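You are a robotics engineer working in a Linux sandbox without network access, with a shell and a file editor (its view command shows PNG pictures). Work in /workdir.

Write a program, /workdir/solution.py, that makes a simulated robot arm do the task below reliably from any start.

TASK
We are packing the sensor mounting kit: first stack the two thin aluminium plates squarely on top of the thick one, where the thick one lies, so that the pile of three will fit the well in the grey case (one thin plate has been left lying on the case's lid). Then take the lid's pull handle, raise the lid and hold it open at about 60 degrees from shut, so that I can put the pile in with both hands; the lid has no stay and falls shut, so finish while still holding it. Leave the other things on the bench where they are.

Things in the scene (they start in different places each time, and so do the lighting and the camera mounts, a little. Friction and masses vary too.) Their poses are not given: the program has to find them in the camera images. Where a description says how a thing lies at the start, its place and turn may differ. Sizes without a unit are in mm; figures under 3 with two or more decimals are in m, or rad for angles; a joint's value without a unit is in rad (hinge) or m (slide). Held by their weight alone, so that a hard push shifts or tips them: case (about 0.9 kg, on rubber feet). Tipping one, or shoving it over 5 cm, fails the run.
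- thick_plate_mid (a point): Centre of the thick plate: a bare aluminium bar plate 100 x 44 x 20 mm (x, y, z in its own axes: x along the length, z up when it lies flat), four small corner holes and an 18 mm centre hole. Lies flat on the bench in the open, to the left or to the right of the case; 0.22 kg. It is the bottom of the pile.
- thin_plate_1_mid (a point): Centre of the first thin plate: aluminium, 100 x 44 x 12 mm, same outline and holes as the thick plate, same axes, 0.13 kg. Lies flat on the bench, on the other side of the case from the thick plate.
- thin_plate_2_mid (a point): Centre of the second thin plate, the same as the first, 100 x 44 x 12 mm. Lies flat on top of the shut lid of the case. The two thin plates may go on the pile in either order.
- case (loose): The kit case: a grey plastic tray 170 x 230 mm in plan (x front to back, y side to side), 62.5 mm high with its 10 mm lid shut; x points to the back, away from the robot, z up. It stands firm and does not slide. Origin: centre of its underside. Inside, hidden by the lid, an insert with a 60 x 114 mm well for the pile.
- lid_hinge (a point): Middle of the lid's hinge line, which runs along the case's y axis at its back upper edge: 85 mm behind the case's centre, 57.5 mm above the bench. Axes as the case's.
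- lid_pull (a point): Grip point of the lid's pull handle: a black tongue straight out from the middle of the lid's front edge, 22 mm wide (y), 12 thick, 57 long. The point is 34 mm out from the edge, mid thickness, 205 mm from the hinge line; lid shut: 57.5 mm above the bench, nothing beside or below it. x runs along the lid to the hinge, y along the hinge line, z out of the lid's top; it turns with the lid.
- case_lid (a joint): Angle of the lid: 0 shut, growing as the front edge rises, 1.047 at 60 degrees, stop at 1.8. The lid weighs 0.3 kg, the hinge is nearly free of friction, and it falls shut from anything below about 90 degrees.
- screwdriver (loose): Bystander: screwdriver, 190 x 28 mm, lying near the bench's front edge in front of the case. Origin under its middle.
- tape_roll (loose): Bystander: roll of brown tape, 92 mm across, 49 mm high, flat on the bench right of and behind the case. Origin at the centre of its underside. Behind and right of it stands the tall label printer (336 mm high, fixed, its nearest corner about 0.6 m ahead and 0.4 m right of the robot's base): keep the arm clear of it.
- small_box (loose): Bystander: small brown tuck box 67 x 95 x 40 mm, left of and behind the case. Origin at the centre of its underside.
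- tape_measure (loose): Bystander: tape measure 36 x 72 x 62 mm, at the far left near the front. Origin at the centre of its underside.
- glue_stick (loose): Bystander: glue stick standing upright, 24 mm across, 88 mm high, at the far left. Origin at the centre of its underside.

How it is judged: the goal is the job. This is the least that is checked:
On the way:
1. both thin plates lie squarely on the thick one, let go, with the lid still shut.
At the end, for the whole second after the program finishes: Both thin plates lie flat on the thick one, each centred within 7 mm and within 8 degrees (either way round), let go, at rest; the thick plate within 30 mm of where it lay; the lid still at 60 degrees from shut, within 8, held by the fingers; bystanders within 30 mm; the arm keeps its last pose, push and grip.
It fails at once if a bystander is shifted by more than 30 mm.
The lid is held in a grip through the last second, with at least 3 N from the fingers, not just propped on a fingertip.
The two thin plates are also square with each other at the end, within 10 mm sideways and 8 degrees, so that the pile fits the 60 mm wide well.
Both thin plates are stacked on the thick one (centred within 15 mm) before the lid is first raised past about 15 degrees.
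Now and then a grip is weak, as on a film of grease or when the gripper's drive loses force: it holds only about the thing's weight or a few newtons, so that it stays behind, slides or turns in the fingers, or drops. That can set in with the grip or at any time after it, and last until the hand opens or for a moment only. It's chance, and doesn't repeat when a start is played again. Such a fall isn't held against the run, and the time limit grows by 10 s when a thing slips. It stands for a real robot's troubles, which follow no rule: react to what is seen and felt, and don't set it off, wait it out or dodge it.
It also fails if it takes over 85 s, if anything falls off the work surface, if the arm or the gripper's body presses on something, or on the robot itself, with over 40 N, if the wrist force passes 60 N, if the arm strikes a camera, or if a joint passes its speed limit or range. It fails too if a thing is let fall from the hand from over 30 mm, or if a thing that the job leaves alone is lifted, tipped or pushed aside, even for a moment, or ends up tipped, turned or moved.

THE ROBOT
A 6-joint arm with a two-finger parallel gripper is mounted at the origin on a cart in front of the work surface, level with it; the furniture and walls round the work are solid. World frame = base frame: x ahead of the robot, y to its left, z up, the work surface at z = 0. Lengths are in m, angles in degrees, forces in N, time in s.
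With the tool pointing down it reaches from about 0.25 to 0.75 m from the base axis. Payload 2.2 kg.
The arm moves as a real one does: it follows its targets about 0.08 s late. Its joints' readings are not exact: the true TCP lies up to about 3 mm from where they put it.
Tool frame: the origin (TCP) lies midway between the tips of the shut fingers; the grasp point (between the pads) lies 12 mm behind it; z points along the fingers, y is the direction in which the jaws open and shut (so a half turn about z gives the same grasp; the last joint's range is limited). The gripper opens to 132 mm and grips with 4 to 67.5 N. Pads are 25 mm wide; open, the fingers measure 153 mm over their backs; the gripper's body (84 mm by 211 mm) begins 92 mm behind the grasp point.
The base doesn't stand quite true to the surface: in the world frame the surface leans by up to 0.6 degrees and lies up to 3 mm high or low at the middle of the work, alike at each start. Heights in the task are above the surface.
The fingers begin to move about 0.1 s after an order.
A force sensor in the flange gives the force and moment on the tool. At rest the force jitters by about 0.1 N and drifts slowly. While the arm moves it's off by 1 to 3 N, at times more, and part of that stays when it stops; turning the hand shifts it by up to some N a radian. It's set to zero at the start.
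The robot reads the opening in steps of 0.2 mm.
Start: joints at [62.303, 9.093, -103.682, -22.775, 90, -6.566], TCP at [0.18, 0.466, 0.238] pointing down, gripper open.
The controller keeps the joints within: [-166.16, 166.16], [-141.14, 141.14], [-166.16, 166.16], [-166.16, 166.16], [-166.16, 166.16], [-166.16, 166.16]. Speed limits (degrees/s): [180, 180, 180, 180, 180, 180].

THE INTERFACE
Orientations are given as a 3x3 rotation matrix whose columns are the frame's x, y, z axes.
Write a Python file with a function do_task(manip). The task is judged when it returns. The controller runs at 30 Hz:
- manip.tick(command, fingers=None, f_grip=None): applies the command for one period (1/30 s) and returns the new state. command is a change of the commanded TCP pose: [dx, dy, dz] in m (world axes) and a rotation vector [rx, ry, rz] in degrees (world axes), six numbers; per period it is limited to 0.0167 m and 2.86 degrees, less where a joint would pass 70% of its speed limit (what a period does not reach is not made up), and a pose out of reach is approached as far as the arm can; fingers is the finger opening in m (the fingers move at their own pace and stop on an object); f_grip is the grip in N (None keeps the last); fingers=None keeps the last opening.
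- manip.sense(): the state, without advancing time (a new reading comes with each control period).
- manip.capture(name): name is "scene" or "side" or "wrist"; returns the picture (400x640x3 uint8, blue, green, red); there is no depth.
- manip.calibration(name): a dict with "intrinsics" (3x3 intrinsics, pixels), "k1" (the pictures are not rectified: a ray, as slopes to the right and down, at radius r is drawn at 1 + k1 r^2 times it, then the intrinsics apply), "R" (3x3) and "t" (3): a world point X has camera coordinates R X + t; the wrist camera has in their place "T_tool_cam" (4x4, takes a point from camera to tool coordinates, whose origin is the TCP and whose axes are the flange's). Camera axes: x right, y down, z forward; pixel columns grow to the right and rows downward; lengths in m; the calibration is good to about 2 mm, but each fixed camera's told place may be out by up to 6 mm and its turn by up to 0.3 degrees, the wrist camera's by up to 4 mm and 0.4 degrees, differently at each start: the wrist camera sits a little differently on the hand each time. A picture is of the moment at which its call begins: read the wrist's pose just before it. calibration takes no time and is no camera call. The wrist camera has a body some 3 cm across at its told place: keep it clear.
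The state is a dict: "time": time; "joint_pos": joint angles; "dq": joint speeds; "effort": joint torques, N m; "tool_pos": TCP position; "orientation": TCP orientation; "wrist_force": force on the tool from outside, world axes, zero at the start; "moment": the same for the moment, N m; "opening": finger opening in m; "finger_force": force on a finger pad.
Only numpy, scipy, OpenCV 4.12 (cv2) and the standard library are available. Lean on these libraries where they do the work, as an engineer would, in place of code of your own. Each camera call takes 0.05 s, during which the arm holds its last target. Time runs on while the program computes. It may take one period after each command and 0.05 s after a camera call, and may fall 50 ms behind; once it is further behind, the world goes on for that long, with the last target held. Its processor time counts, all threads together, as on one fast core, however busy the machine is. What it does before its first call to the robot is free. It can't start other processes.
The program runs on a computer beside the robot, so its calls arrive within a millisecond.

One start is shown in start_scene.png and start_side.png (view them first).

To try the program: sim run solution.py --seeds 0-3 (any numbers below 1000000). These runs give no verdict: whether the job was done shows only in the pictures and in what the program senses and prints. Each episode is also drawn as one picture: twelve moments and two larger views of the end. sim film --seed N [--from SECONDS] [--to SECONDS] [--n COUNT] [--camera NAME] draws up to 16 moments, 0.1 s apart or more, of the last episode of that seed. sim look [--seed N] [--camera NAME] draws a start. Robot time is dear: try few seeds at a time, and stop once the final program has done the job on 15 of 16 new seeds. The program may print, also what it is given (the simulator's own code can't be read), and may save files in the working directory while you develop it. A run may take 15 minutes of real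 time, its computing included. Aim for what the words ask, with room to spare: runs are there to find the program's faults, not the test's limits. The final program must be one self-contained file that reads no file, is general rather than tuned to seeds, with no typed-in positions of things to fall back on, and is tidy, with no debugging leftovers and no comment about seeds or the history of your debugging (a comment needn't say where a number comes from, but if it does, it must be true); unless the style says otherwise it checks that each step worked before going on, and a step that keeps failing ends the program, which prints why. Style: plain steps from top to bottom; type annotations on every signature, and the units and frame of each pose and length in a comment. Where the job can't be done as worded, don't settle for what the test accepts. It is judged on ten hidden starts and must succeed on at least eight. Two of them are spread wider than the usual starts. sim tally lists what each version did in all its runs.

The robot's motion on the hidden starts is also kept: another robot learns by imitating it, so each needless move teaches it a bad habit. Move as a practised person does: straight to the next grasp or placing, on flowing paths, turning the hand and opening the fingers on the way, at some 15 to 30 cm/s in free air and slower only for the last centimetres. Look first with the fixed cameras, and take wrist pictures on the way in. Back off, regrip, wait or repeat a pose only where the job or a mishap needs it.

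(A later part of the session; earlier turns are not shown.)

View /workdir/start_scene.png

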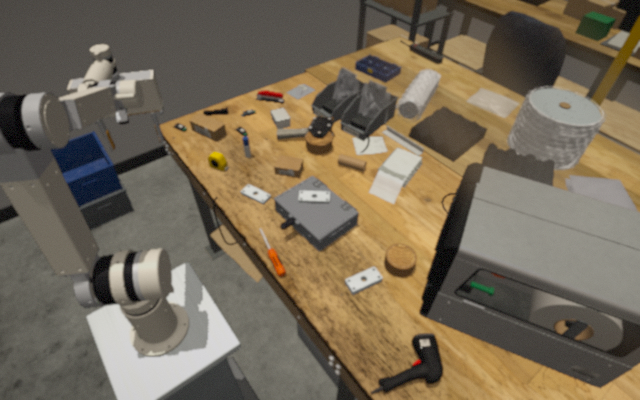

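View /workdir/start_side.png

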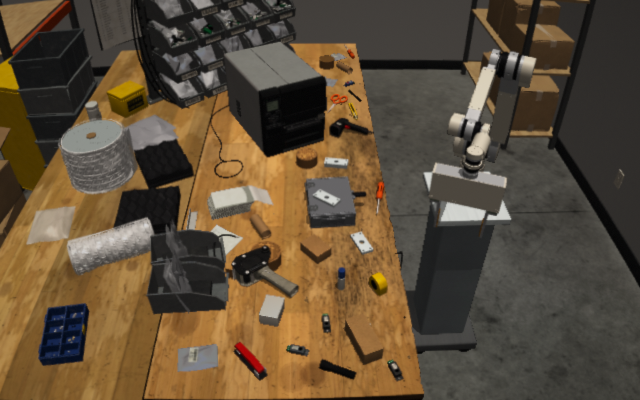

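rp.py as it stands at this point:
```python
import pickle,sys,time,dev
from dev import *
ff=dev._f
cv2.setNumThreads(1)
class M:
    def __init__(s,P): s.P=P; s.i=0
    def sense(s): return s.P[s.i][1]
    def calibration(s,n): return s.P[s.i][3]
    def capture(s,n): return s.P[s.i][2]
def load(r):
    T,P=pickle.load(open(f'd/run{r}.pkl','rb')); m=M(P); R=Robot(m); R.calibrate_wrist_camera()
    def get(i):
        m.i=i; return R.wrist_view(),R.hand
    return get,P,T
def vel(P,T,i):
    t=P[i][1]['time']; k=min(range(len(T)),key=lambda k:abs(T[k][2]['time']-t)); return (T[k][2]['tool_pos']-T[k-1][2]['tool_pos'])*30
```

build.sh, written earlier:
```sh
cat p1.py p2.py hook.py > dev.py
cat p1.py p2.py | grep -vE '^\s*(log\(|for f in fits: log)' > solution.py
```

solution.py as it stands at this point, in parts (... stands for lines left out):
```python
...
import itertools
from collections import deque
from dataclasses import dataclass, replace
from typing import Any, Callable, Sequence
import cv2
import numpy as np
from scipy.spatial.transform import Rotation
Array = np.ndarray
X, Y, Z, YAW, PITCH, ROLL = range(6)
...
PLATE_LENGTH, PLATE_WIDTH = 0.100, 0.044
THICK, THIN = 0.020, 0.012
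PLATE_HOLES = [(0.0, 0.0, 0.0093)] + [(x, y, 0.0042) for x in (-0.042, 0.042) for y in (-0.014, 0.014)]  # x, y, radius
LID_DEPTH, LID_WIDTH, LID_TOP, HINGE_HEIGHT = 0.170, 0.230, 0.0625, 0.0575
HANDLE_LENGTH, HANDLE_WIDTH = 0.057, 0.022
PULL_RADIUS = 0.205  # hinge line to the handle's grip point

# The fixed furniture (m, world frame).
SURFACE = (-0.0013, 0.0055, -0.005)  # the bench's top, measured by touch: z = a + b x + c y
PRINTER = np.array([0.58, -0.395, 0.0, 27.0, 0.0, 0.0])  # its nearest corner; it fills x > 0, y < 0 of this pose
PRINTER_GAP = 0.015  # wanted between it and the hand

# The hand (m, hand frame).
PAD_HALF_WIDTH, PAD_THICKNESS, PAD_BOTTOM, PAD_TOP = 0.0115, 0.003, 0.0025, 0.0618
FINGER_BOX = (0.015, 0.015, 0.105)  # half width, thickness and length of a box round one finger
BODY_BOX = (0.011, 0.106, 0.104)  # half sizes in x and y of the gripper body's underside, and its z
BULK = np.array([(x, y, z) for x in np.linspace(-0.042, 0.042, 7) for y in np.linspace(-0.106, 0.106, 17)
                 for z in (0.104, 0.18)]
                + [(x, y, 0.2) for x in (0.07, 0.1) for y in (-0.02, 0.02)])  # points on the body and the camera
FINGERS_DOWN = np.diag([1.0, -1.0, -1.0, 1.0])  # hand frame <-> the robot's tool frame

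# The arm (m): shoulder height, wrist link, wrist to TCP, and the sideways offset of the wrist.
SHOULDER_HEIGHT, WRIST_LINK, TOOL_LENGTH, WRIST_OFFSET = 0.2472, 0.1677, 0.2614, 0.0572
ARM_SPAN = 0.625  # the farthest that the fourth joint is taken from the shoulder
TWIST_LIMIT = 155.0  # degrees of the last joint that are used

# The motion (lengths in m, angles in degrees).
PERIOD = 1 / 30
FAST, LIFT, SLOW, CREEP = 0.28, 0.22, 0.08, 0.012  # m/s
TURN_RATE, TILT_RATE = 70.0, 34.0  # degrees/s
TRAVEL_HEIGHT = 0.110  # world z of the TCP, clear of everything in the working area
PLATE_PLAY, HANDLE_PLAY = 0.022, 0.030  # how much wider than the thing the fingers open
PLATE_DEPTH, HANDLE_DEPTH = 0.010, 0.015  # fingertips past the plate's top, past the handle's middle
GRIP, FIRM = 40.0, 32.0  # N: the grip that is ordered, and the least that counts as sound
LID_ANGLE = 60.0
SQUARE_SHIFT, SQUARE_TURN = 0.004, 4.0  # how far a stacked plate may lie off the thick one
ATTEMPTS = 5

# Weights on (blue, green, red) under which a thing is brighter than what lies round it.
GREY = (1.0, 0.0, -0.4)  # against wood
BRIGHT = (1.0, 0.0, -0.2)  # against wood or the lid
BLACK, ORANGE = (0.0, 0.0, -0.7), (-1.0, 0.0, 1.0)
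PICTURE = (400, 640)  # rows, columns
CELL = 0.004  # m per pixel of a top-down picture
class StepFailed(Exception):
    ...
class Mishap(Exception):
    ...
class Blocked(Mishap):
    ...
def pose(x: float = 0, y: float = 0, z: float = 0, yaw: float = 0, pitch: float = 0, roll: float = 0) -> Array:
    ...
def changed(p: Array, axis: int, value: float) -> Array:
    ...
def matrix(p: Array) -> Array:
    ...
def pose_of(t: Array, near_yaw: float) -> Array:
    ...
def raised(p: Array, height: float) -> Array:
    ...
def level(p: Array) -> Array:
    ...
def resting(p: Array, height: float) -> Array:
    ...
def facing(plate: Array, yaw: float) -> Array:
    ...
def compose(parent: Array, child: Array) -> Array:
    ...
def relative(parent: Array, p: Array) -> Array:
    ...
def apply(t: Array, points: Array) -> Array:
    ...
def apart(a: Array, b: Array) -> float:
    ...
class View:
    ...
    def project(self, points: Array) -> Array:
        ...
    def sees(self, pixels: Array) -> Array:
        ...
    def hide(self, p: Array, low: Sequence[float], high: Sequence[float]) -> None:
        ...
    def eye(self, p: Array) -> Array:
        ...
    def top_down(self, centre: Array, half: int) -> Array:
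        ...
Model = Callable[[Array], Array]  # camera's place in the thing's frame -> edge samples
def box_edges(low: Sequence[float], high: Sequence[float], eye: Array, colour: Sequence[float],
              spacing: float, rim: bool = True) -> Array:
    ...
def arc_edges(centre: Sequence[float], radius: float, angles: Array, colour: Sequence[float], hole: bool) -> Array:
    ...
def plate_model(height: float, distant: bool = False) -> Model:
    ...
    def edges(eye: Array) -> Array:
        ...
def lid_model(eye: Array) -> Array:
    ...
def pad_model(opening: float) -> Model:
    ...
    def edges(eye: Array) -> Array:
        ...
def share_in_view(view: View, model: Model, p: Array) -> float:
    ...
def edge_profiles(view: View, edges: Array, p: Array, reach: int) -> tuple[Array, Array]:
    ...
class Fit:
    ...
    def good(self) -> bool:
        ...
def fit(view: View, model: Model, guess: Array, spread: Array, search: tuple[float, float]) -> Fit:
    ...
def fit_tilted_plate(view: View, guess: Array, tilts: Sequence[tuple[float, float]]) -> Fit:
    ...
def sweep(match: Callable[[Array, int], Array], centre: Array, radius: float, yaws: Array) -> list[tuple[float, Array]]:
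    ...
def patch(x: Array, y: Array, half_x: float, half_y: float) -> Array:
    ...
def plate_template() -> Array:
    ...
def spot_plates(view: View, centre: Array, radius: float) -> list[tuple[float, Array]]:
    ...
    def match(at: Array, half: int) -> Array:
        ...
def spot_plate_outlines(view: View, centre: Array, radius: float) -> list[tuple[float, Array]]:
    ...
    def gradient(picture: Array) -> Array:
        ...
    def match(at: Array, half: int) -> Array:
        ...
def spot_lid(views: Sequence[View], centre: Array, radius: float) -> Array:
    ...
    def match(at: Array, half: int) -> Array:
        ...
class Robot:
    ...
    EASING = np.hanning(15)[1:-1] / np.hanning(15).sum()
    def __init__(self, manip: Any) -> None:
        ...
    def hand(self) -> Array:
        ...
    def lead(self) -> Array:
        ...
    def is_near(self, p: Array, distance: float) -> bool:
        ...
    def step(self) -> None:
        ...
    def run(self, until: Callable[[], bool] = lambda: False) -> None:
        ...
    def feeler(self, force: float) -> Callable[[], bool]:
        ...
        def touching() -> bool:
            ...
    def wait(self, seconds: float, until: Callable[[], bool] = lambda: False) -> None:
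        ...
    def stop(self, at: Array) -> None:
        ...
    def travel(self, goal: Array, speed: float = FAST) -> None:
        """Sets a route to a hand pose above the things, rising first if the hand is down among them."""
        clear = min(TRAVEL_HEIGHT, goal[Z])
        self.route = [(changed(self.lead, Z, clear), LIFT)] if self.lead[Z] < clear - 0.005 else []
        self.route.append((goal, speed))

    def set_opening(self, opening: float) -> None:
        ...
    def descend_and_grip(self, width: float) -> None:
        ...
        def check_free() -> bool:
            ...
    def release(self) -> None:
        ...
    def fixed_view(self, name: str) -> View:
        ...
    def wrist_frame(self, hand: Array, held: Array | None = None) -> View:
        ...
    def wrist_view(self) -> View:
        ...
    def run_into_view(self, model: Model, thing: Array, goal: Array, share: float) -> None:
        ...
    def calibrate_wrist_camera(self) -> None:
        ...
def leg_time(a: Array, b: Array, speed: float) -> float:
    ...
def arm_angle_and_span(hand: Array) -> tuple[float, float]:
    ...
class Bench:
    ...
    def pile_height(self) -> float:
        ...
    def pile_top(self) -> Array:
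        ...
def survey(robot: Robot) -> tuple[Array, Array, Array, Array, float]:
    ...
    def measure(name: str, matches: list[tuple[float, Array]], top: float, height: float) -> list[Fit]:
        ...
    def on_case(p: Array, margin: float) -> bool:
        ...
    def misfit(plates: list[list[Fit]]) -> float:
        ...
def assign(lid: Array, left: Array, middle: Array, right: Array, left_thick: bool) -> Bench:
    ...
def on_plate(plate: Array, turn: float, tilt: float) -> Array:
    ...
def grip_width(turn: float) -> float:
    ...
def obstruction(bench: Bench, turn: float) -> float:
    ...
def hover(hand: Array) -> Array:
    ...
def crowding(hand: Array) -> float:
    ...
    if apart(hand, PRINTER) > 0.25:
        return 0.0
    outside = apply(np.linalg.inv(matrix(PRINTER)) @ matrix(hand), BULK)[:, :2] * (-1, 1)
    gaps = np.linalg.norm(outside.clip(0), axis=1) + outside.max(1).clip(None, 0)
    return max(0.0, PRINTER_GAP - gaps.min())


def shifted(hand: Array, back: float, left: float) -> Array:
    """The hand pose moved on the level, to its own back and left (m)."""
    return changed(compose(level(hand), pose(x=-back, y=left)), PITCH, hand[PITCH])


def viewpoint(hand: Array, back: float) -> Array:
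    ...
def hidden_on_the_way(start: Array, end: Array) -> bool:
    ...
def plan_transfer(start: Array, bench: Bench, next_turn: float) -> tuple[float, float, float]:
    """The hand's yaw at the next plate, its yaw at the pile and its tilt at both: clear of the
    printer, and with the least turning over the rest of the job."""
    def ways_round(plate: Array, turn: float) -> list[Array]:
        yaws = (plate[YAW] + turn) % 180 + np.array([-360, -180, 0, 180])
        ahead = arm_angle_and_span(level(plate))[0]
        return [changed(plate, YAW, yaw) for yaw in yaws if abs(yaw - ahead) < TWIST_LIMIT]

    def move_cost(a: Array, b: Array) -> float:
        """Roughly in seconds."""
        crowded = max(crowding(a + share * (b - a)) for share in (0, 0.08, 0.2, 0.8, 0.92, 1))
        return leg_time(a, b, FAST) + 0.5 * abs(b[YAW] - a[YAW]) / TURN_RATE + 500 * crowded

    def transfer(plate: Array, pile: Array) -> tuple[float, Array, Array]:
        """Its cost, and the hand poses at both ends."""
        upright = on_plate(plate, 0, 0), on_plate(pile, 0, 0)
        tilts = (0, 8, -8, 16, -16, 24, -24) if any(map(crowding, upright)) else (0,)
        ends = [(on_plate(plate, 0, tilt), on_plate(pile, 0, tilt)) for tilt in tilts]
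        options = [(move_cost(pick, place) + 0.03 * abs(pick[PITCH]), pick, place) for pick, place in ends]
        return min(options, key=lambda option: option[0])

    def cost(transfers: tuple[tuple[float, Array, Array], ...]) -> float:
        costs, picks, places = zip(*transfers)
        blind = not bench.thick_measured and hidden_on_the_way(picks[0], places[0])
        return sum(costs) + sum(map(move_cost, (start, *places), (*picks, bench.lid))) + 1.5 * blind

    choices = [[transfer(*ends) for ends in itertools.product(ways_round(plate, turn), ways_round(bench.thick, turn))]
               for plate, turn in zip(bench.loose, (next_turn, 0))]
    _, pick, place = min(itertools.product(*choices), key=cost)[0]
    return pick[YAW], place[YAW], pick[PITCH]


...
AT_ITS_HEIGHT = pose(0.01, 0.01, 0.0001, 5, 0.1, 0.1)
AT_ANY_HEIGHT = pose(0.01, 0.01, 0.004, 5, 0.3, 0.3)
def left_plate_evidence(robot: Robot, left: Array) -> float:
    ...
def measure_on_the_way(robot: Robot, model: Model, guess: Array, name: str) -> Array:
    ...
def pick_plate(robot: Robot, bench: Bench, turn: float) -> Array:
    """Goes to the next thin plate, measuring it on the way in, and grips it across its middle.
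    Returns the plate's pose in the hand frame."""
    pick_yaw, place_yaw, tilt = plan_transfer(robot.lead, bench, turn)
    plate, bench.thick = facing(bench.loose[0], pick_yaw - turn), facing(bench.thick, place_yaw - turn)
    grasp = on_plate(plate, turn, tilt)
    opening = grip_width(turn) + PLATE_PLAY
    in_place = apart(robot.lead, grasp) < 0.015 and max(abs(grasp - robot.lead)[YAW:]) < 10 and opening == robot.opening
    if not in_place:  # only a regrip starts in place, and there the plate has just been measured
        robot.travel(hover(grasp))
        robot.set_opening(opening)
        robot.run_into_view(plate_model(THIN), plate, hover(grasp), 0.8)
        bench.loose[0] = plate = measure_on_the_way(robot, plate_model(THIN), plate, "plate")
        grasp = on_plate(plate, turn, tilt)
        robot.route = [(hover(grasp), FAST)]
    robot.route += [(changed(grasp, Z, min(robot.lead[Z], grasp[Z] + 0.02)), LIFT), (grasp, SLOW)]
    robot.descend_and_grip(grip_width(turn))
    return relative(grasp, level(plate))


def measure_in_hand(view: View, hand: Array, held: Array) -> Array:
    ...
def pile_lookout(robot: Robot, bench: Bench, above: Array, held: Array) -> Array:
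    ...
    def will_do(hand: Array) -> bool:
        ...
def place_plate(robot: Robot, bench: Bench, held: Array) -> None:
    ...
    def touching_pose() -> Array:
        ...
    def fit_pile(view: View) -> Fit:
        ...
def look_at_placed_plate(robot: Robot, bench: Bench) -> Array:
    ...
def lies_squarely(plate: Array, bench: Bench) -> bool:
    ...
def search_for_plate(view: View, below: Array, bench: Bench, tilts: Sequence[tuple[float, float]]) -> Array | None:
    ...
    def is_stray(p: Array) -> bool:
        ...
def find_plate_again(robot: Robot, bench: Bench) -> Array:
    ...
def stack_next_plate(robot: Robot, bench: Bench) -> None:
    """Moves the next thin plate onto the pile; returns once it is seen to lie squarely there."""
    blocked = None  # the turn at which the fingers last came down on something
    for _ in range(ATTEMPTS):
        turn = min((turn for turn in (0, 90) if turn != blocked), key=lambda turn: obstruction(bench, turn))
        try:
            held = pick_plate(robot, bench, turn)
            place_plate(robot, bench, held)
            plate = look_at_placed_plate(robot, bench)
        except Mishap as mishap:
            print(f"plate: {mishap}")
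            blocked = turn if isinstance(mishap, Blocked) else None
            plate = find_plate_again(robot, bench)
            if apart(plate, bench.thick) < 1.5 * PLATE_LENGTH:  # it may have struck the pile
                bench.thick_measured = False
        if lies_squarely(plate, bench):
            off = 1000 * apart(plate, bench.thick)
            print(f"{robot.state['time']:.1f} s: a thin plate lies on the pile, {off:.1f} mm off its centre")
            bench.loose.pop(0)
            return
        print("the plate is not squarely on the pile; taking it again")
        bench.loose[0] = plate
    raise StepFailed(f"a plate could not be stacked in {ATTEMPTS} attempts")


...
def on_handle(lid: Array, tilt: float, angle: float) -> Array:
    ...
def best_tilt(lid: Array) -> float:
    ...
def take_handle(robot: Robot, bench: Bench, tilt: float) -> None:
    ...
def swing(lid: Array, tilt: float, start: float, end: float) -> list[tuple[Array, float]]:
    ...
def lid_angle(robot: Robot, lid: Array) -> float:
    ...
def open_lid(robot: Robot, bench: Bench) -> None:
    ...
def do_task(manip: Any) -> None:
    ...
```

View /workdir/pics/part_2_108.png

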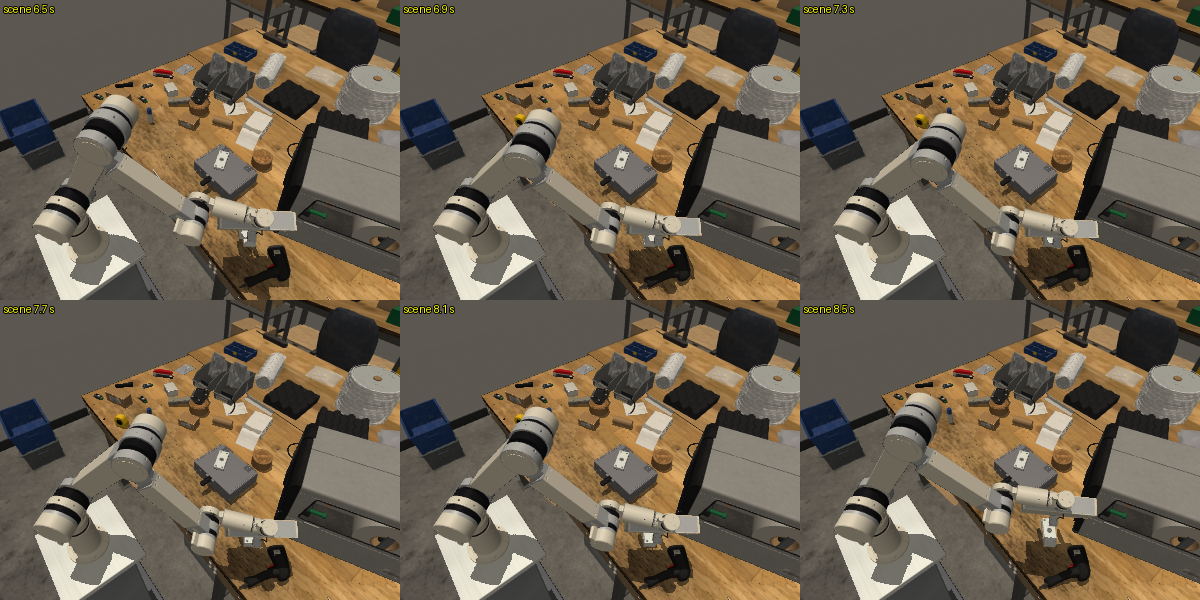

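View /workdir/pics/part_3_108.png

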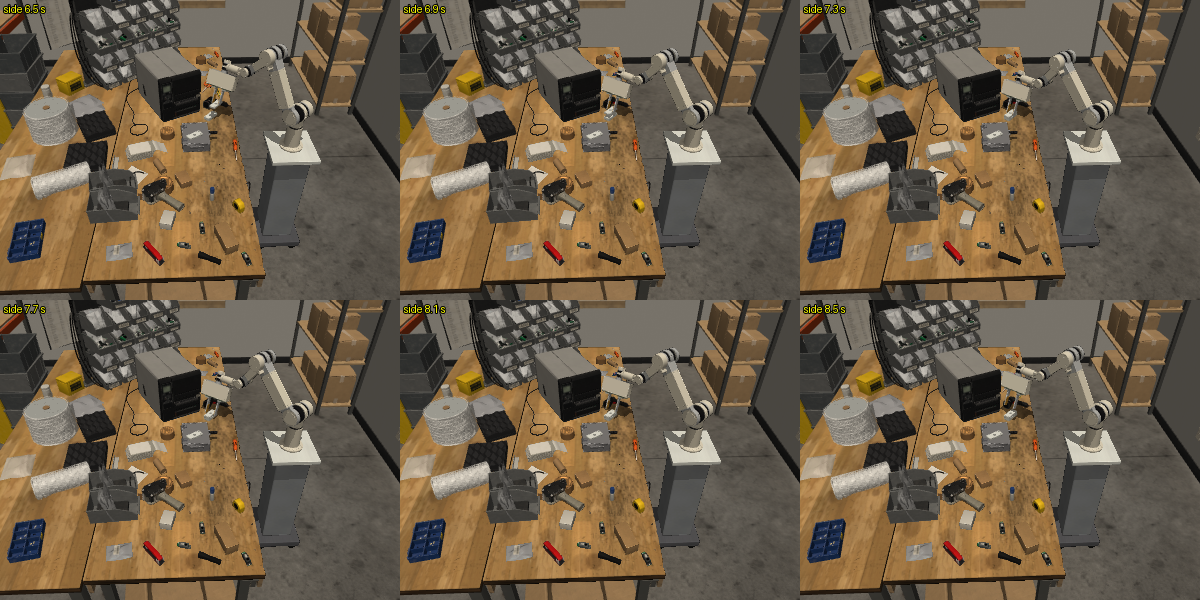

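```bash
cd /workdir && cat > t22.py <<'E'
from dev import *
import pickle
np.set_printoptions(precision=3,suppress=True,linewidth=200)
T,P=pickle.load(open('d/run36.pkl','rb'))
def gap(h):
    o=apply(np.linalg.inv(matrix(PRINTER))@matrix(h),BULK); out=o[:,:2]*(-1,1)
    g=np.linalg.norm(out.clip(0),axis=1)+out.max(1).clip(None,0); i=g.argmin(); return round(g[i]*1e3,1),BULK[i],o[i]
for cm,kw,s in T:
    if s['time']>8.1 or 7.3<s['time']<7.4:
        M=np.eye(4);M[:3,:3]=s['orientation'];M[:3,3]=s['tool_pos']; h=pose_of(M@FINGERS_DOWN,0)
        print(round(s['time'],2),h,*gap(h),s['wrist_force'],s['moment'])
a=pose(.4997,-.337,.11,52,-24); b=pose(.618,-.034,.12,34,-24)
print([(round(s,2),gap(a+s*(b-a))[0]) for s in np.linspace(0,.5,26)])
E
python3 t22.py | sed 's/np.float64//g'
```

View /workdir/start_scene.png

```text
7.33 [  0.5    -0.338   0.032  51.657 -24.082   0.086] 4.9 [ 0.042 -0.106  0.104] [-0.005 -0.011  0.144] [ 0.731 -0.047 -0.975] [-0.516  0.359 -0.006]
7.36 [  0.5    -0.338   0.032  51.68  -24.085   0.077] 4.7 [ 0.042 -0.106  0.104] [-0.005 -0.011  0.144] [ 0.799 -0.094 -0.311] [-0.51   0.364 -0.008]
7.39 [  0.5    -0.337   0.031  51.696 -24.09    0.072] 4.6 [ 0.042 -0.106  0.104] [-0.005 -0.01   0.143] [ 0.544 -0.511 -0.451] [-0.486  0.348 -0.012]
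8.11 [  0.497  -0.332   0.062  51.353 -24.311   0.981] 5.0 [ 0.042 -0.106  0.104] [-0.005 -0.006  0.172] [-0.025 -0.275 -1.667] [-0.409  0.294  0.008]
8.14 [  0.497  -0.333   0.069  51.335 -24.294   0.919] 5.0 [ 0.042 -0.106  0.104] [-0.005 -0.006  0.179] [ 1.517  0.383 -0.648] [-0.433  0.298  0.   ]
8.18 [  0.497  -0.333   0.076  51.324 -24.27    0.823] 4.7 [ 0.042 -0.106  0.104] [-0.005 -0.006  0.187] [0.869 0.048 0.416] [-0.43   0.284 -0.004]
8.21 [  0.498  -0.332   0.084  51.283 -24.235   0.717] 4.2 [ 0.042 -0.106  0.104] [-0.004 -0.006  0.194] [ 0.007 -0.985  0.73 ] [-0.457  0.295 -0.016]
8.24 [  0.499  -0.331   0.09   51.185 -24.191   0.614] 3.2 [ 0.042 -0.106  0.104] [-0.003 -0.006  0.201] [ 1.523 -1.244  2.219] [-0.469  0.277 -0.02 ]
8.28 [  0.5    -0.33    0.096  51.028 -24.135   0.517] 1.6 [ 0.042 -0.106  0.104] [-0.002 -0.005  0.207] [-0.511 -0.652 -0.107] [-0.419  0.41   0.027]
8.31 [  0.502  -0.327   0.102  50.854 -24.054   0.292] -1.0 [ 0.042 -0.106  0.104] [ 0.001 -0.004  0.214] [ 0.372 -2.593  1.211] [-0.525  0.274 -0.041]
8.34 [  0.505  -0.324   0.107  50.548 -24.045   0.227] -1.2 [ 0.042 -0.106  0.104] [ 0.004 -0.001  0.218] [ 0.601 -2.482  1.397] [-0.484  0.268 -0.043]
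8.38 [  0.507  -0.318   0.11   50.151 -24.042   0.252] 2.4 [ 0.042 -0.106  0.104] [0.008 0.002 0.221] [ 0.608 -1.864  1.196] [-0.48   0.286 -0.035]
8.41 [  0.51   -0.311   0.111  49.718 -24.042   0.271] 2.1 [ 0.028 -0.106  0.104] [0.001 0.002 0.217] [ 1.063 -2.046 -0.098] [-0.459  0.277 -0.035]
8.44 [  0.51   -0.306   0.112  48.427 -23.667   0.599] 5.4 [ 0.028 -0.106  0.104] [0.002 0.005 0.217] [-30.923 -28.627   2.671] [-3.043  3.308 -3.911]
8.47 [  0.51   -0.302   0.112  47.289 -23.361   0.792] 8.6 [ 0.028 -0.106  0.104] [0.003 0.009 0.217] [-39.454 -33.137   2.352] [-3.614  4.09  -4.672]
[((0.0), (4.0)), ((0.02), (-0.3)), ((0.04), (-1.5)), ((0.06), (2.6)), ((0.08), (1.6)), ((0.1), (5.7)), ((0.12), (5.4)), ((0.14), (7.7)), ((0.16), (10.3)), ((0.18), (12.7)), ((0.2), (15.5)), ((0.22), (17.8)), ((0.24), (20.4)), ((0.26), (23.2)), ((0.28), (26.0)), ((0.3), (29.0)), ((0.32), (31.9)), ((0.34), (34.9)), ((0.36), (38.4)), ((0.38), (41.2)), ((0.4), (44.6)), ((0.42), (47.9)), ((0.44), (51.1)), ((0.46), (54.9)), ((0.48), (59.1)), ((0.5), (63.6))]
```

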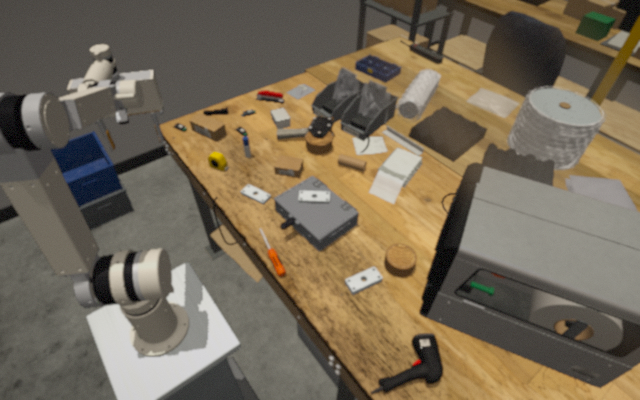

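```bash
cd /workdir && cat >> t22.py <<'E'
print()
base=[s for _,_,s in T if 8.35<s['time']<8.42]
F0=np.mean([s['wrist_force'] for s in base],0);M0=np.mean([s['moment'] for s in base],0)
for cm,kw,s in T[-2:]:
    M=np.eye(4);M[:3,:3]=s['orientation'];M[:3,3]=s['tool_pos']; H=M@FINGERS_DOWN
    F=H[:3,:3].T@(s['wrist_force']-F0); Mo=H[:3,:3].T@(s['moment']-M0)
    r=np.cross(F,Mo)/F.dot(F); print('F hand',F,'M',Mo,'r',r,'twist',F@Mo/F.dot(F))
    for x in (0,0.011,0.02,0.042):
        p=r+F*(x-r[0])/F[0]; print(x,p,[ (apply(H,(p+[0,0,z])[None])[0], apply(np.linalg.inv(matrix(PRINTER))@H,(p+[0,0,z])[None])[0]) for z in (0,0.2)])
E
python3 t22.py | tail -11; sim film --seed 108 --from 8.3 --to 8.5 --n 2 --camera wrist; python3 - <<'E'
import pickle,cv2,numpy as np
from dev import *
T,P=pickle.load(open('d/run36.pkl','rb'))
from rp import M
m=M(P); R=Robot(m); out=[]
for i,p in enumerate(P[:3]):
    if p[0] in('scene','side'):
        m.i=i; v=R.fixed_view(p[0]); im=cv2.resize(np.uint8(np.clip(255*(v.image/255)**.6,0,255)),None,fx=4,fy=4,interpolation=cv2.INTER_CUBIC)
        for a,b in (((0,0,0),(0,0,.336)),((0,0,0),(.28,0,0)),((0,0,0),(0,-.4,0)),((0,0,.336),(.28,0,.336)),((0,0,.336),(0,-.4,.336)),((.28,0,0),(.28,0,.336))):
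            px=v.project(apply(matrix(PRINTER),np.linspace(a,b,25)))
            for q in px: cv2.circle(im,tuple(np.int32((q+.5)*4)),2,(0,0,255),-1)
        c=np.int32(v.project(apply(matrix(PRINTER),np.array([[.05,0,.16]])))[0]*4)
        out.append(im[max(0,c[1]-400):max(0,c[1]-400)+800,c[0]-350:c[0]+350])
cv2.imwrite('a.png',np.hstack(out))
E
```

View /workdir/a.png

```text

F hand [-36.724   6.252  18.349] M [-1.046  3.894 -3.815] r [-0.055 -0.092 -0.079] twist -0.00419130322055743
0 [ 0.    -0.102 -0.107] [(array([ 0.614, -0.341,  0.013]), array([0.055, 0.033, 0.013])), (array([ 0.562, -0.402,  0.196]), array([-0.019,  0.002,  0.196]))]
0.011 [ 0.011 -0.104 -0.112] [(array([ 0.624, -0.333,  0.012]), array([0.067, 0.036, 0.012])), (array([ 0.572, -0.394,  0.196]), array([-0.007,  0.004,  0.196]))]
0.02 [ 0.02  -0.105 -0.117] [(array([ 0.631, -0.326,  0.012]), array([0.077, 0.038, 0.012])), (array([ 0.58 , -0.388,  0.195]), array([0.003, 0.007, 0.195]))]
0.042 [ 0.042 -0.109 -0.128] [(array([ 0.65 , -0.31 ,  0.011]), array([0.101, 0.044, 0.011])), (array([ 0.599, -0.372,  0.194]), array([0.027, 0.012, 0.194]))]
F hand [-45.406   8.751  21.457] M [-1.228  4.83  -4.588] r [-0.055 -0.09  -0.08 ] twist -0.00016357139680480657
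0 [-0.    -0.101 -0.106] [(array([ 0.612, -0.338,  0.013]), array([0.054, 0.036, 0.013])), (array([ 0.56 , -0.398,  0.196]), array([-0.019,  0.006,  0.196]))]
0.011 [ 0.011 -0.103 -0.112] [(array([ 0.622, -0.331,  0.012]), array([0.066, 0.038, 0.012])), (array([ 0.57 , -0.391,  0.196]), array([-0.007,  0.008,  0.196]))]
0.02 [ 0.02  -0.105 -0.116] [(array([ 0.63 , -0.325,  0.012]), array([0.076, 0.04 , 0.012])), (array([ 0.578, -0.385,  0.195]), array([0.003, 0.01 , 0.195]))]
0.042 [ 0.042 -0.109 -0.126] [(array([ 0.649, -0.309,  0.011]), array([0.1  , 0.045, 0.011])), (array([ 0.597, -0.37 ,  0.195]), array([0.027, 0.015, 0.195]))]
picture: /workdir/pics/part_4_108.png
```

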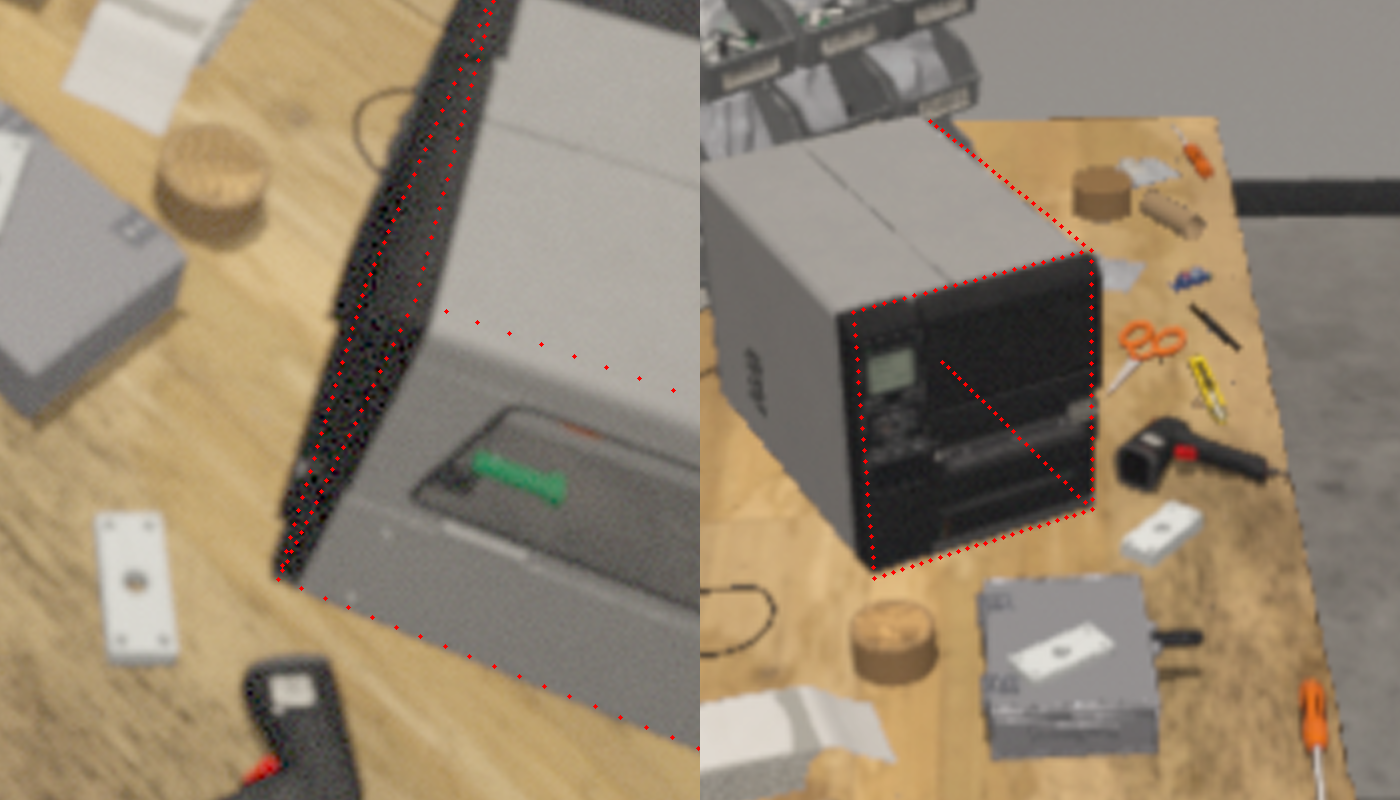

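```bash
cd /workdir && python3 - <<'E'
s=open('p1.py').read()
s=s.replace("PRINTER = np.array([0.58, -0.395, 0.0, 27.0, 0.0, 0.0])  # its nearest corner; it fills","PRINTER = np.array([0.570, -0.388, 0.0, 27.0, 0.0, 0.0])  # its nearest corner; it fills")
s=s.replace("np.linspace(-0.042, 0.042, 7) for y in np.linspace(-0.106, 0.106, 17)","np.linspace(-0.042, 0.042, 13) for y in np.linspace(-0.106, 0.106, 25)")
open('p1.py','w').write(s)
s=open('p2.py').read()
s=s.replace('''        self.route = [(changed(self.lead, Z, clear), LIFT)] if self.lead[Z] < clear - 0.005 else []
        self.route.append((goal, speed))
''','''        self.route = [(changed(self.lead, Z, clear), LIFT)] if self.lead[Z] < clear - 0.005 else []
        self.route += legs_past_printer(self.route[0][0] if self.route else self.lead, goal, speed)
''')
s=s.replace('''def shifted(hand''','''def legs_past_printer(start: Array, goal: Array, speed: float) -> list[tuple[Array, float]]:
    """The straight leg between two hand poses; if that would graze the printer, two legs that bend away from it."""
    near, far = sorted((start, goal), key=lambda hand: apart(hand, PRINTER))

    def worst_from(hand: Array) -> float:
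        return max(map(crowding, np.linspace(hand, far, 2 + int(apart(hand, far) / 0.008))))

    if worst_from(near) < max(crowding(near), crowding(far)) + 0.001:
        return [(goal, speed)]
    away = pose(*(near - PRINTER)[:2]) / apart(near, PRINTER)
    step = next((step for step in (0.02, 0.04) if worst_from(near + step * away) <= crowding(far)), 0.06)
    bend = near + (step + 0.015) * away  # a little further, since the hand rounds the corner
    return [(bend, BESIDE_PRINTER), (goal, speed)] if near is start else [(bend, speed), (goal, BESIDE_PRINTER)]


def shifted(hand''')
s=s.replace("        robot.route = [(hover(grasp), FAST)]\n","        robot.travel(hover(grasp))\n")
open('p2.py','w').write(s)
s=open('p1.py').read()
s=s.replace("FAST, LIFT, SLOW, CREEP = 0.28, 0.22, 0.08, 0.012  # m/s","FAST, LIFT, BESIDE_PRINTER, SLOW, CREEP = 0.28, 0.22, 0.15, 0.08, 0.012  # m/s")
open('p1.py','w').write(s)
E
sh build.sh; awk 'length>120' solution.py; cat > t23.py <<'E'
import dev
from dev import *
import pickle,time,re
from collections import Counter
T,P=pickle.load(open('d/run36.pkl','rb')); S0=P[0][1]; L=[p[3] for p in P if p[0]=='wrist'][0]
class K:
    def __init__(s): s.s=dict(S0); s.H=[]
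    def sense(s): return s.s
    def calibration(s,n): return L
    def tick(s,c,fingers=None,f_grip=None):
        s.s=dict(s.s,tool_pos=s.s['tool_pos']+c[:3],orientation=Rotation.from_rotvec(c[3:],degrees=True).as_matrix()@s.s['orientation'],opening=.044); return s.s
REAL=np.array([(x,y,z) for y in np.linspace(-.106,.106,54) for x in np.linspace(-1,1,9)*(.042 if abs(y)<.05 else .022) for z in (.104,.14,.18)]+[(x,y,.2) for x in(.07,.1) for y in(-.02,.02)])
def gap(h,B):
    o=apply(np.linalg.inv(matrix(PRINTER))@matrix(h),B)[:,:2]*(-1,1)
    return (np.linalg.norm(o.clip(0),axis=1)+o.max(1).clip(None,0)).min()
def sim(b):
    R=Robot(K()); H=[]; st=R.step; bends=[0]; tl=[]; tm=[0]
    def step(): st(); H.append(R.command)
    R.step=step; tr=R.travel
    def travel(g,s=FAST):
        t=time.time(); tr(g,s); tm[0]=max(tm[0],time.time()-t); bends[0]+=any(v==BESIDE_PRINTER for _,v in R.route)
    while b.loose:
        y1,y2,t=plan_transfer(R.lead,b,0); tl.append(t)
        pl=facing(b.loose[0],y1); b.thick=facing(b.thick,y2); g=on_plate(pl,0,t); held=relative(g,pl)
        travel(hover(g)); R.run(lambda:R.is_near(hover(g),.055)); travel(hover(g)); R.route+=[(g,LIFT)]; R.run()
        d=on_plate(raised(b.pile_top,THIN),0,t); ab=changed(d,Z,.11); travel(ab)
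        if b.thick_measured: R.run(lambda:R.is_near(ab,.12))
        elif not hidden_on_the_way(R.lead,ab): R.run(lambda:R.is_near(ab,.16))
        else: travel(pile_lookout(R,b,ab,held)); R.run()
        travel(ab); R.route+=[(d,LIFT)]; R.run(); b.loose.pop(0); b.thick_measured=True
    travel(changed(on_handle(b.lid,best_tilt(b.lid),0),Z,.11),LIFT); R.run()
    H=[h for h in H if apart(h,PRINTER)<.25]
    return round(1e3*min([gap(h,BULK) for h in H]+[.1])),round(1e3*min([gap(h,REAL) for h in H]+[.1])),tl,bends[0],round(tm[0],3)
print('108',sim(assign(pose(.6976,-.0648,.06,2),pose(.486,.2,0,96),pose(.618,-.034,0,34),pose(.4997,-.337,0,52),False)))
for l in open('surv.txt'):
    Q=[list(map(float,a.split())) for a in re.findall(r'\[(.*?)\]',l)[:4]]; Q=[pose(p[0]/1e3,p[1]/1e3,0,p[2]) for p in Q]; Q[0]=resting(Q[0],.0575)
    print(l.split()[0],Q[3][[0,1,3]],round(apart(Q[3],PRINTER),3),*[sim(assign(*Q,k)) for k in (True,False)])
rng=np.random.default_rng(1);W=[]
for i in range(120):
    r=pose(rng.uniform(.47,.56),rng.uniform(-.36,-.26),0,rng.uniform(0,180))
    if apart(r,PRINTER)<.075: continue
    W.append((*sim(assign(Q[0],changed(Q[1],3,rng.uniform(0,180)),changed(Q[2],3,rng.uniform(0,180)),r,i%2)),r[[0,1,3]].round(3),round(apart(r,PRINTER),3)))
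W.sort(key=lambda w:w[1]); print(len(W)); [print(w) for w in W[:16]]
E
python3 t23.py | sed 's/np.float64//g'
```

```text
108 (-3, 14, [(-24.0), (-24.0)], 4, 0.015)
0 [ 0.436 -0.168 37.   ] 0.258 (100, 100, [(0.0), (0.0)], 0, 0.0) (100, 100, [(0.0), (0.0)], 0, 0.0)
1 [  0.498  -0.269 148.   ] 0.139 (43, 43, [(0.0), (0.0)], 0, 0.004) (43, 43, [(0.0), (0.0)], 0, 0.004)
2 [ 0.452 -0.329 70.   ] 0.132 (25, 25, [(0.0), (0.0)], 0, 0.004) (20, 24, [(0.0), (0.0)], 0, 0.006)
3 [ 0.496 -0.307 -3.   ] 0.11 (36, 38, [(0.0), (0.0)], 0, 0.004) (32, 38, [(0.0), (0.0)], 0, 0.005)
4 [ 0.499 -0.262 15.   ] 0.145 (32, 37, [(0.0), (0.0)], 0, 0.003) (32, 37, [(0.0), (0.0)], 0, 0.004)
5 [ 0.557 -0.215 36.   ] 0.173 (49, 52, [(0.0), (0.0)], 0, 0.002) (43, 46, [(0.0), (0.0)], 0, 0.003)
6 [ 0.475 -0.284 -1.   ] 0.141 (55, 71, [(0.0), (0.0)], 0, 0.004) (39, 52, [(0.0), (0.0)], 0, 0.004)
7 [  0.494  -0.293 132.   ] 0.122 (25, 25, [(0.0), (0.0)], 0, 0.003) (25, 25, [(0.0), (0.0)], 0, 0.003)
8 [ 0.453 -0.333 45.   ] 0.129 (16, 24, [(0.0), (0.0)], 0, 0.003) (16, 25, [(0.0), (0.0)], 0, 0.003)
9 [ 0.426 -0.225 46.   ] 0.217 (100, 100, [(0.0), (0.0)], 0, 0.001) (100, 100, [(0.0), (0.0)], 0, 0.005)
10 [  0.529  -0.217 130.   ] 0.176 (69, 69, [(0.0), (0.0)], 0, 0.004) (69, 69, [(0.0), (0.0)], 0, 0.004)
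11 [ 0.399 -0.306 58.   ] 0.19 (82, 82, [(0.0), (0.0)], 0, 0.007) (82, 82, [(0.0), (0.0)], 0, 0.005)
12 [  0.481  -0.327 167.   ] 0.108 (15, 15, [(0.0), (0.0)], 0, 0.006) (15, 15, [(0.0), (0.0)], 0, 0.005)
13 [ 0.596 -0.178 11.   ] 0.212 (62, 67, [(0.0), (0.0)], 0, 0.003) (62, 67, [(0.0), (0.0)], 0, 0.003)
14 [  0.508  -0.242 163.   ] 0.159 (62, 74, [(0.0), (0.0)], 0, 0.007) (62, 74, [(0.0), (0.0)], 0, 0.005)
15 [ 0.541 -0.249 -3.   ] 0.142 (24, 34, [(0.0), (0.0)], 0, 0.005) (24, 34, [(0.0), (0.0)], 0, 0.008)
16 [ 0.442 -0.315 27.   ] 0.147 (42, 58, [(0.0), (0.0)], 0, 0.005) (37, 49, [(0.0), (0.0)], 0, 0.009)
17 [ 0.393 -0.242 65.   ] 0.229 (100, 100, [(0.0), (0.0)], 0, 0.002) (100, 100, [(0.0), (0.0)], 0, 0.002)
18 [  0.424  -0.344 119.   ] 0.152 (67, 68, [(0.0), (0.0)], 0, 0.004) (67, 68, [(0.0), (0.0)], 0, 0.012)
19 [ 0.481 -0.364 28.   ] 0.092 (25, 28, [(0.0), (0.0)], 2, 0.018) (17, 28, [(0.0), (0.0)], 3, 0.019)
20 [ 0.466 -0.274 79.   ] 0.154 (50, 66, [(0.0), (0.0)], 0, 0.007) (50, 66, [(0.0), (0.0)], 0, 0.004)
21 [  0.513  -0.304 108.   ] 0.102 (43, 51, [(0.0), (0.0)], 0, 0.007) (28, 28, [(-8.0), (-8.0)], 0, 0.005)
22 [ 0.412 -0.355 38.   ] 0.161 (54, 67, [(0.0), (0.0)], 0, 0.004) (41, 50, [(0.0), (0.0)], 0, 0.005)
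23 [ 0.439 -0.317 -3.   ] 0.149 (56, 56, [(0.0), (0.0)], 0, 0.004) (56, 56, [(0.0), (0.0)], 0, 0.004)
24 [  0.481  -0.352 127.   ] 0.096 (26, 26, [(0.0), (0.0)], 2, 0.009) (16, 16, [(0.0), (0.0)], 4, 0.009)
25 [ 0.53  -0.312 67.   ] 0.086 (7, 19, [(0.0), (24.0)], 0, 0.01) (7, 19, [(24.0), (24.0)], 0, 0.008)
26 [ 0.402 -0.246 71.   ] 0.22 (100, 100, [(0.0), (0.0)], 0, 0.002) (99, 100, [(0.0), (0.0)], 0, 0.005)
27 [ 0.472 -0.16   7.   ] 0.248 (100, 100, [(0.0), (0.0)], 0, 0.001) (100, 100, [(0.0), (0.0)], 0, 0.001)
95
(-18, -11, [(24.0), (24.0)], 0, 0.003, array([ 0.543, -0.313, 49.179]), 0.079)
(-10, -4, [(0.0), (24.0)], 0, 0.003, array([ 0.547, -0.301, 46.818]), 0.09)
(-7, 0, [(0.0), (24.0)], 0, 0.003, array([ 0.557, -0.295, 50.178]), 0.094)
(0, 10, [(-24.0), (-24.0)], 0, 0.003, array([ 0.538, -0.306, 59.352]), 0.088)
(10, 15, [(24.0), (24.0)], 0, 0.003, array([ 0.505, -0.299, 45.04 ]), 0.111)
(15, 15, [(0.0), (-8.0)], 0, 0.008, array([  0.518,  -0.324, 158.875]), 0.083)
(16, 16, [(-8.0), (-8.0)], 0, 0.003, array([  0.504,  -0.328, 124.441]), 0.089)
(16, 16, [(0.0), (0.0)], 0, 0.005, array([ 0.526, -0.291, 93.875]), 0.107)
(15, 17, [(0.0), (0.0)], 4, 0.011, array([  0.503,  -0.354, 115.202]), 0.075)
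(17, 17, [(0.0), (0.0)], 0, 0.006, array([ 0.498, -0.324, 99.67 ]), 0.096)
(18, 18, [(0.0), (-8.0)], 0, 0.006, array([  0.49 ,  -0.343, 164.797]), 0.092)
(19, 19, [(0.0), (0.0)], 0, 0.006, array([  0.541,  -0.268, 120.655]), 0.123)
(19, 19, [(0.0), (0.0)], 0, 0.003, array([  0.543,  -0.268, 119.592]), 0.123)
(20, 20, [(0.0), (0.0)], 0, 0.003, array([  0.504,  -0.287, 117.696]), 0.12)
(21, 21, [(0.0), (0.0)], 0, 0.005, array([ 0.478, -0.3  , 46.866]), 0.127)
(12, 21, [(0.0), (24.0)], 0, 0.005, array([ 0.478, -0.323, 58.829]), 0.113)
```

```bash
cd /workdir && python3 - <<'E'
s=open('p2.py').read()
s=s.replace('''def legs_past_printer(''','''def fouls_printer(plate: Array, pile: Array, turn: float) -> bool:
    """Would the hand, however it leans, all but touch the printer when it moves the plate with this grip?"""
    return any(all(crowding(on_plate(p, turn, tilt)) > PRINTER_GAP / 2 for tilt in LEANS) for p in (plate, pile))


def legs_past_printer(''')
s=s.replace("tilts = (0, 8, -8, 16, -16, 24, -24) if any","tilts = LEANS if any")
s=s.replace('''    choices = [[transfer''','''    last_turn = 90 if fouls_printer(bench.loose[-1], bench.thick, 0) else 0
    choices = [[transfer''')
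s=s.replace("zip(bench.loose, (next_turn, 0))","zip(bench.loose, (next_turn, last_turn))")
s=s.replace('''        turn = min((turn for turn in (0, 90) if turn != blocked), key=lambda turn: obstruction(bench, turn))
''','''        turn = min((0, 90), key=lambda turn: (fouls_printer(bench.loose[0], bench.thick, turn), turn == blocked,
                                              obstruction(bench, turn)))
''')
open('p2.py','w').write(s)
s=open('p1.py').read()
s=s.replace("LID_ANGLE = 60.0\n","LEANS = (0, 8, -8, 16, -16, 24, -24)  # of the hand on a plate, to keep its body off the printer\nLID_ANGLE = 60.0\n")
open('p1.py','w').write(s)
s=open('t23.py').read()
s=s.replace("y1,y2,t=plan_transfer(R.lead,b,0); tl.append(t)","u=min((0,90),key=lambda u:(fouls_printer(b.loose[0],b.thick,u),obstruction(b,u))); y1,y2,t=plan_transfer(R.lead,b,u); tl.append((u,t))")
s=s.replace("facing(b.loose[0],y1); b.thick=facing(b.thick,y2); g=on_plate(pl,0,t)","facing(b.loose[0],y1-u); b.thick=facing(b.thick,y2-u); g=on_plate(pl,u,t)").replace("THIN),0,t)","THIN),u,t)").replace("range(120)","range(260)")
open('t23.py','w').write(s)
E
sh build.sh; awk 'length>120' solution.py; python3 t23.py | sed 's/np.float64//g' | grep -E '^(108|19|21|24|25|[0-9]{3}$|\()|\(90'
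```

```text
108 (21, 21, [(90, (-8.0)), (90, (-8.0))], 0, 0.005)
19 [ 0.481 -0.364 28.   ] 0.092 (25, 28, [(0, (0.0)), (0, (0.0))], 2, 0.01) (17, 28, [(0, (0.0)), (0, (0.0))], 3, 0.01)
21 [  0.513  -0.304 108.   ] 0.102 (43, 51, [(0, (0.0)), (0, (0.0))], 0, 0.005) (28, 28, [(0, (-8.0)), (0, (-8.0))], 0, 0.003)
24 [  0.481  -0.352 127.   ] 0.096 (26, 26, [(0, (0.0)), (0, (0.0))], 2, 0.007) (16, 16, [(0, (0.0)), (0, (0.0))], 4, 0.008)
25 [ 0.53  -0.312 67.   ] 0.086 (18, 18, [(0, (0.0)), (90, (-8.0))], 0, 0.003) (18, 18, [(90, (-8.0)), (90, (-8.0))], 0, 0.003)
203
(11, 11, [(0, (0.0)), (0, (0.0))], 0, 0.003, array([ 0.534, -0.275, 27.172]), 0.119)
(15, 15, [(0, (0.0)), (90, (-8.0))], 0, 0.004, array([ 0.547, -0.301, 46.818]), 0.09)
(10, 15, [(0, (24.0)), (0, (24.0))], 0, 0.005, array([ 0.505, -0.299, 45.04 ]), 0.111)
(15, 15, [(0, (0.0)), (90, (-8.0))], 0, 0.003, array([ 0.557, -0.295, 50.178]), 0.094)
(15, 15, [(0, (0.0)), (0, (-8.0))], 0, 0.004, array([  0.518,  -0.324, 158.875]), 0.083)
(14, 15, [(0, (0.0)), (0, (24.0))], 0, 0.004, array([ 0.544, -0.267, 29.199]), 0.124)
(15, 15, [(0, (0.0)), (0, (0.0))], 0, 0.004, array([  0.538,  -0.289, 159.308]), 0.104)
(15, 15, [(0, (0.0)), (0, (0.0))], 3, 0.007, array([  0.48 ,  -0.344, 125.303]), 0.101)
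(16, 16, [(0, (-8.0)), (0, (-8.0))], 0, 0.003, array([  0.504,  -0.328, 124.441]), 0.089)
(16, 16, [(0, (0.0)), (0, (0.0))], 0, 0.003, array([ 0.526, -0.291, 93.875]), 0.107)
(16, 16, [(0, (0.0)), (0, (0.0))], 0, 0.003, array([  0.502,  -0.306, 108.585]), 0.107)
(12, 16, [(0, (0.0)), (0, (-24.0))], 0, 0.002, array([ 0.559, -0.264, 15.074]), 0.124)
(16, 16, [(0, (-8.0)), (0, (-8.0))], 0, 0.003, array([  0.508,  -0.323, 148.868]), 0.09)
(17, 17, [(90, (-8.0)), (90, (-8.0))], 0, 0.003, array([ 0.538, -0.306, 59.352]), 0.088)
(15, 17, [(0, (0.0)), (0, (0.0))], 4, 0.01, array([  0.503,  -0.354, 115.202]), 0.075)
(17, 17, [(0, (0.0)), (0, (0.0))], 0, 0.004, array([ 0.498, -0.324, 99.67 ]), 0.096)
```

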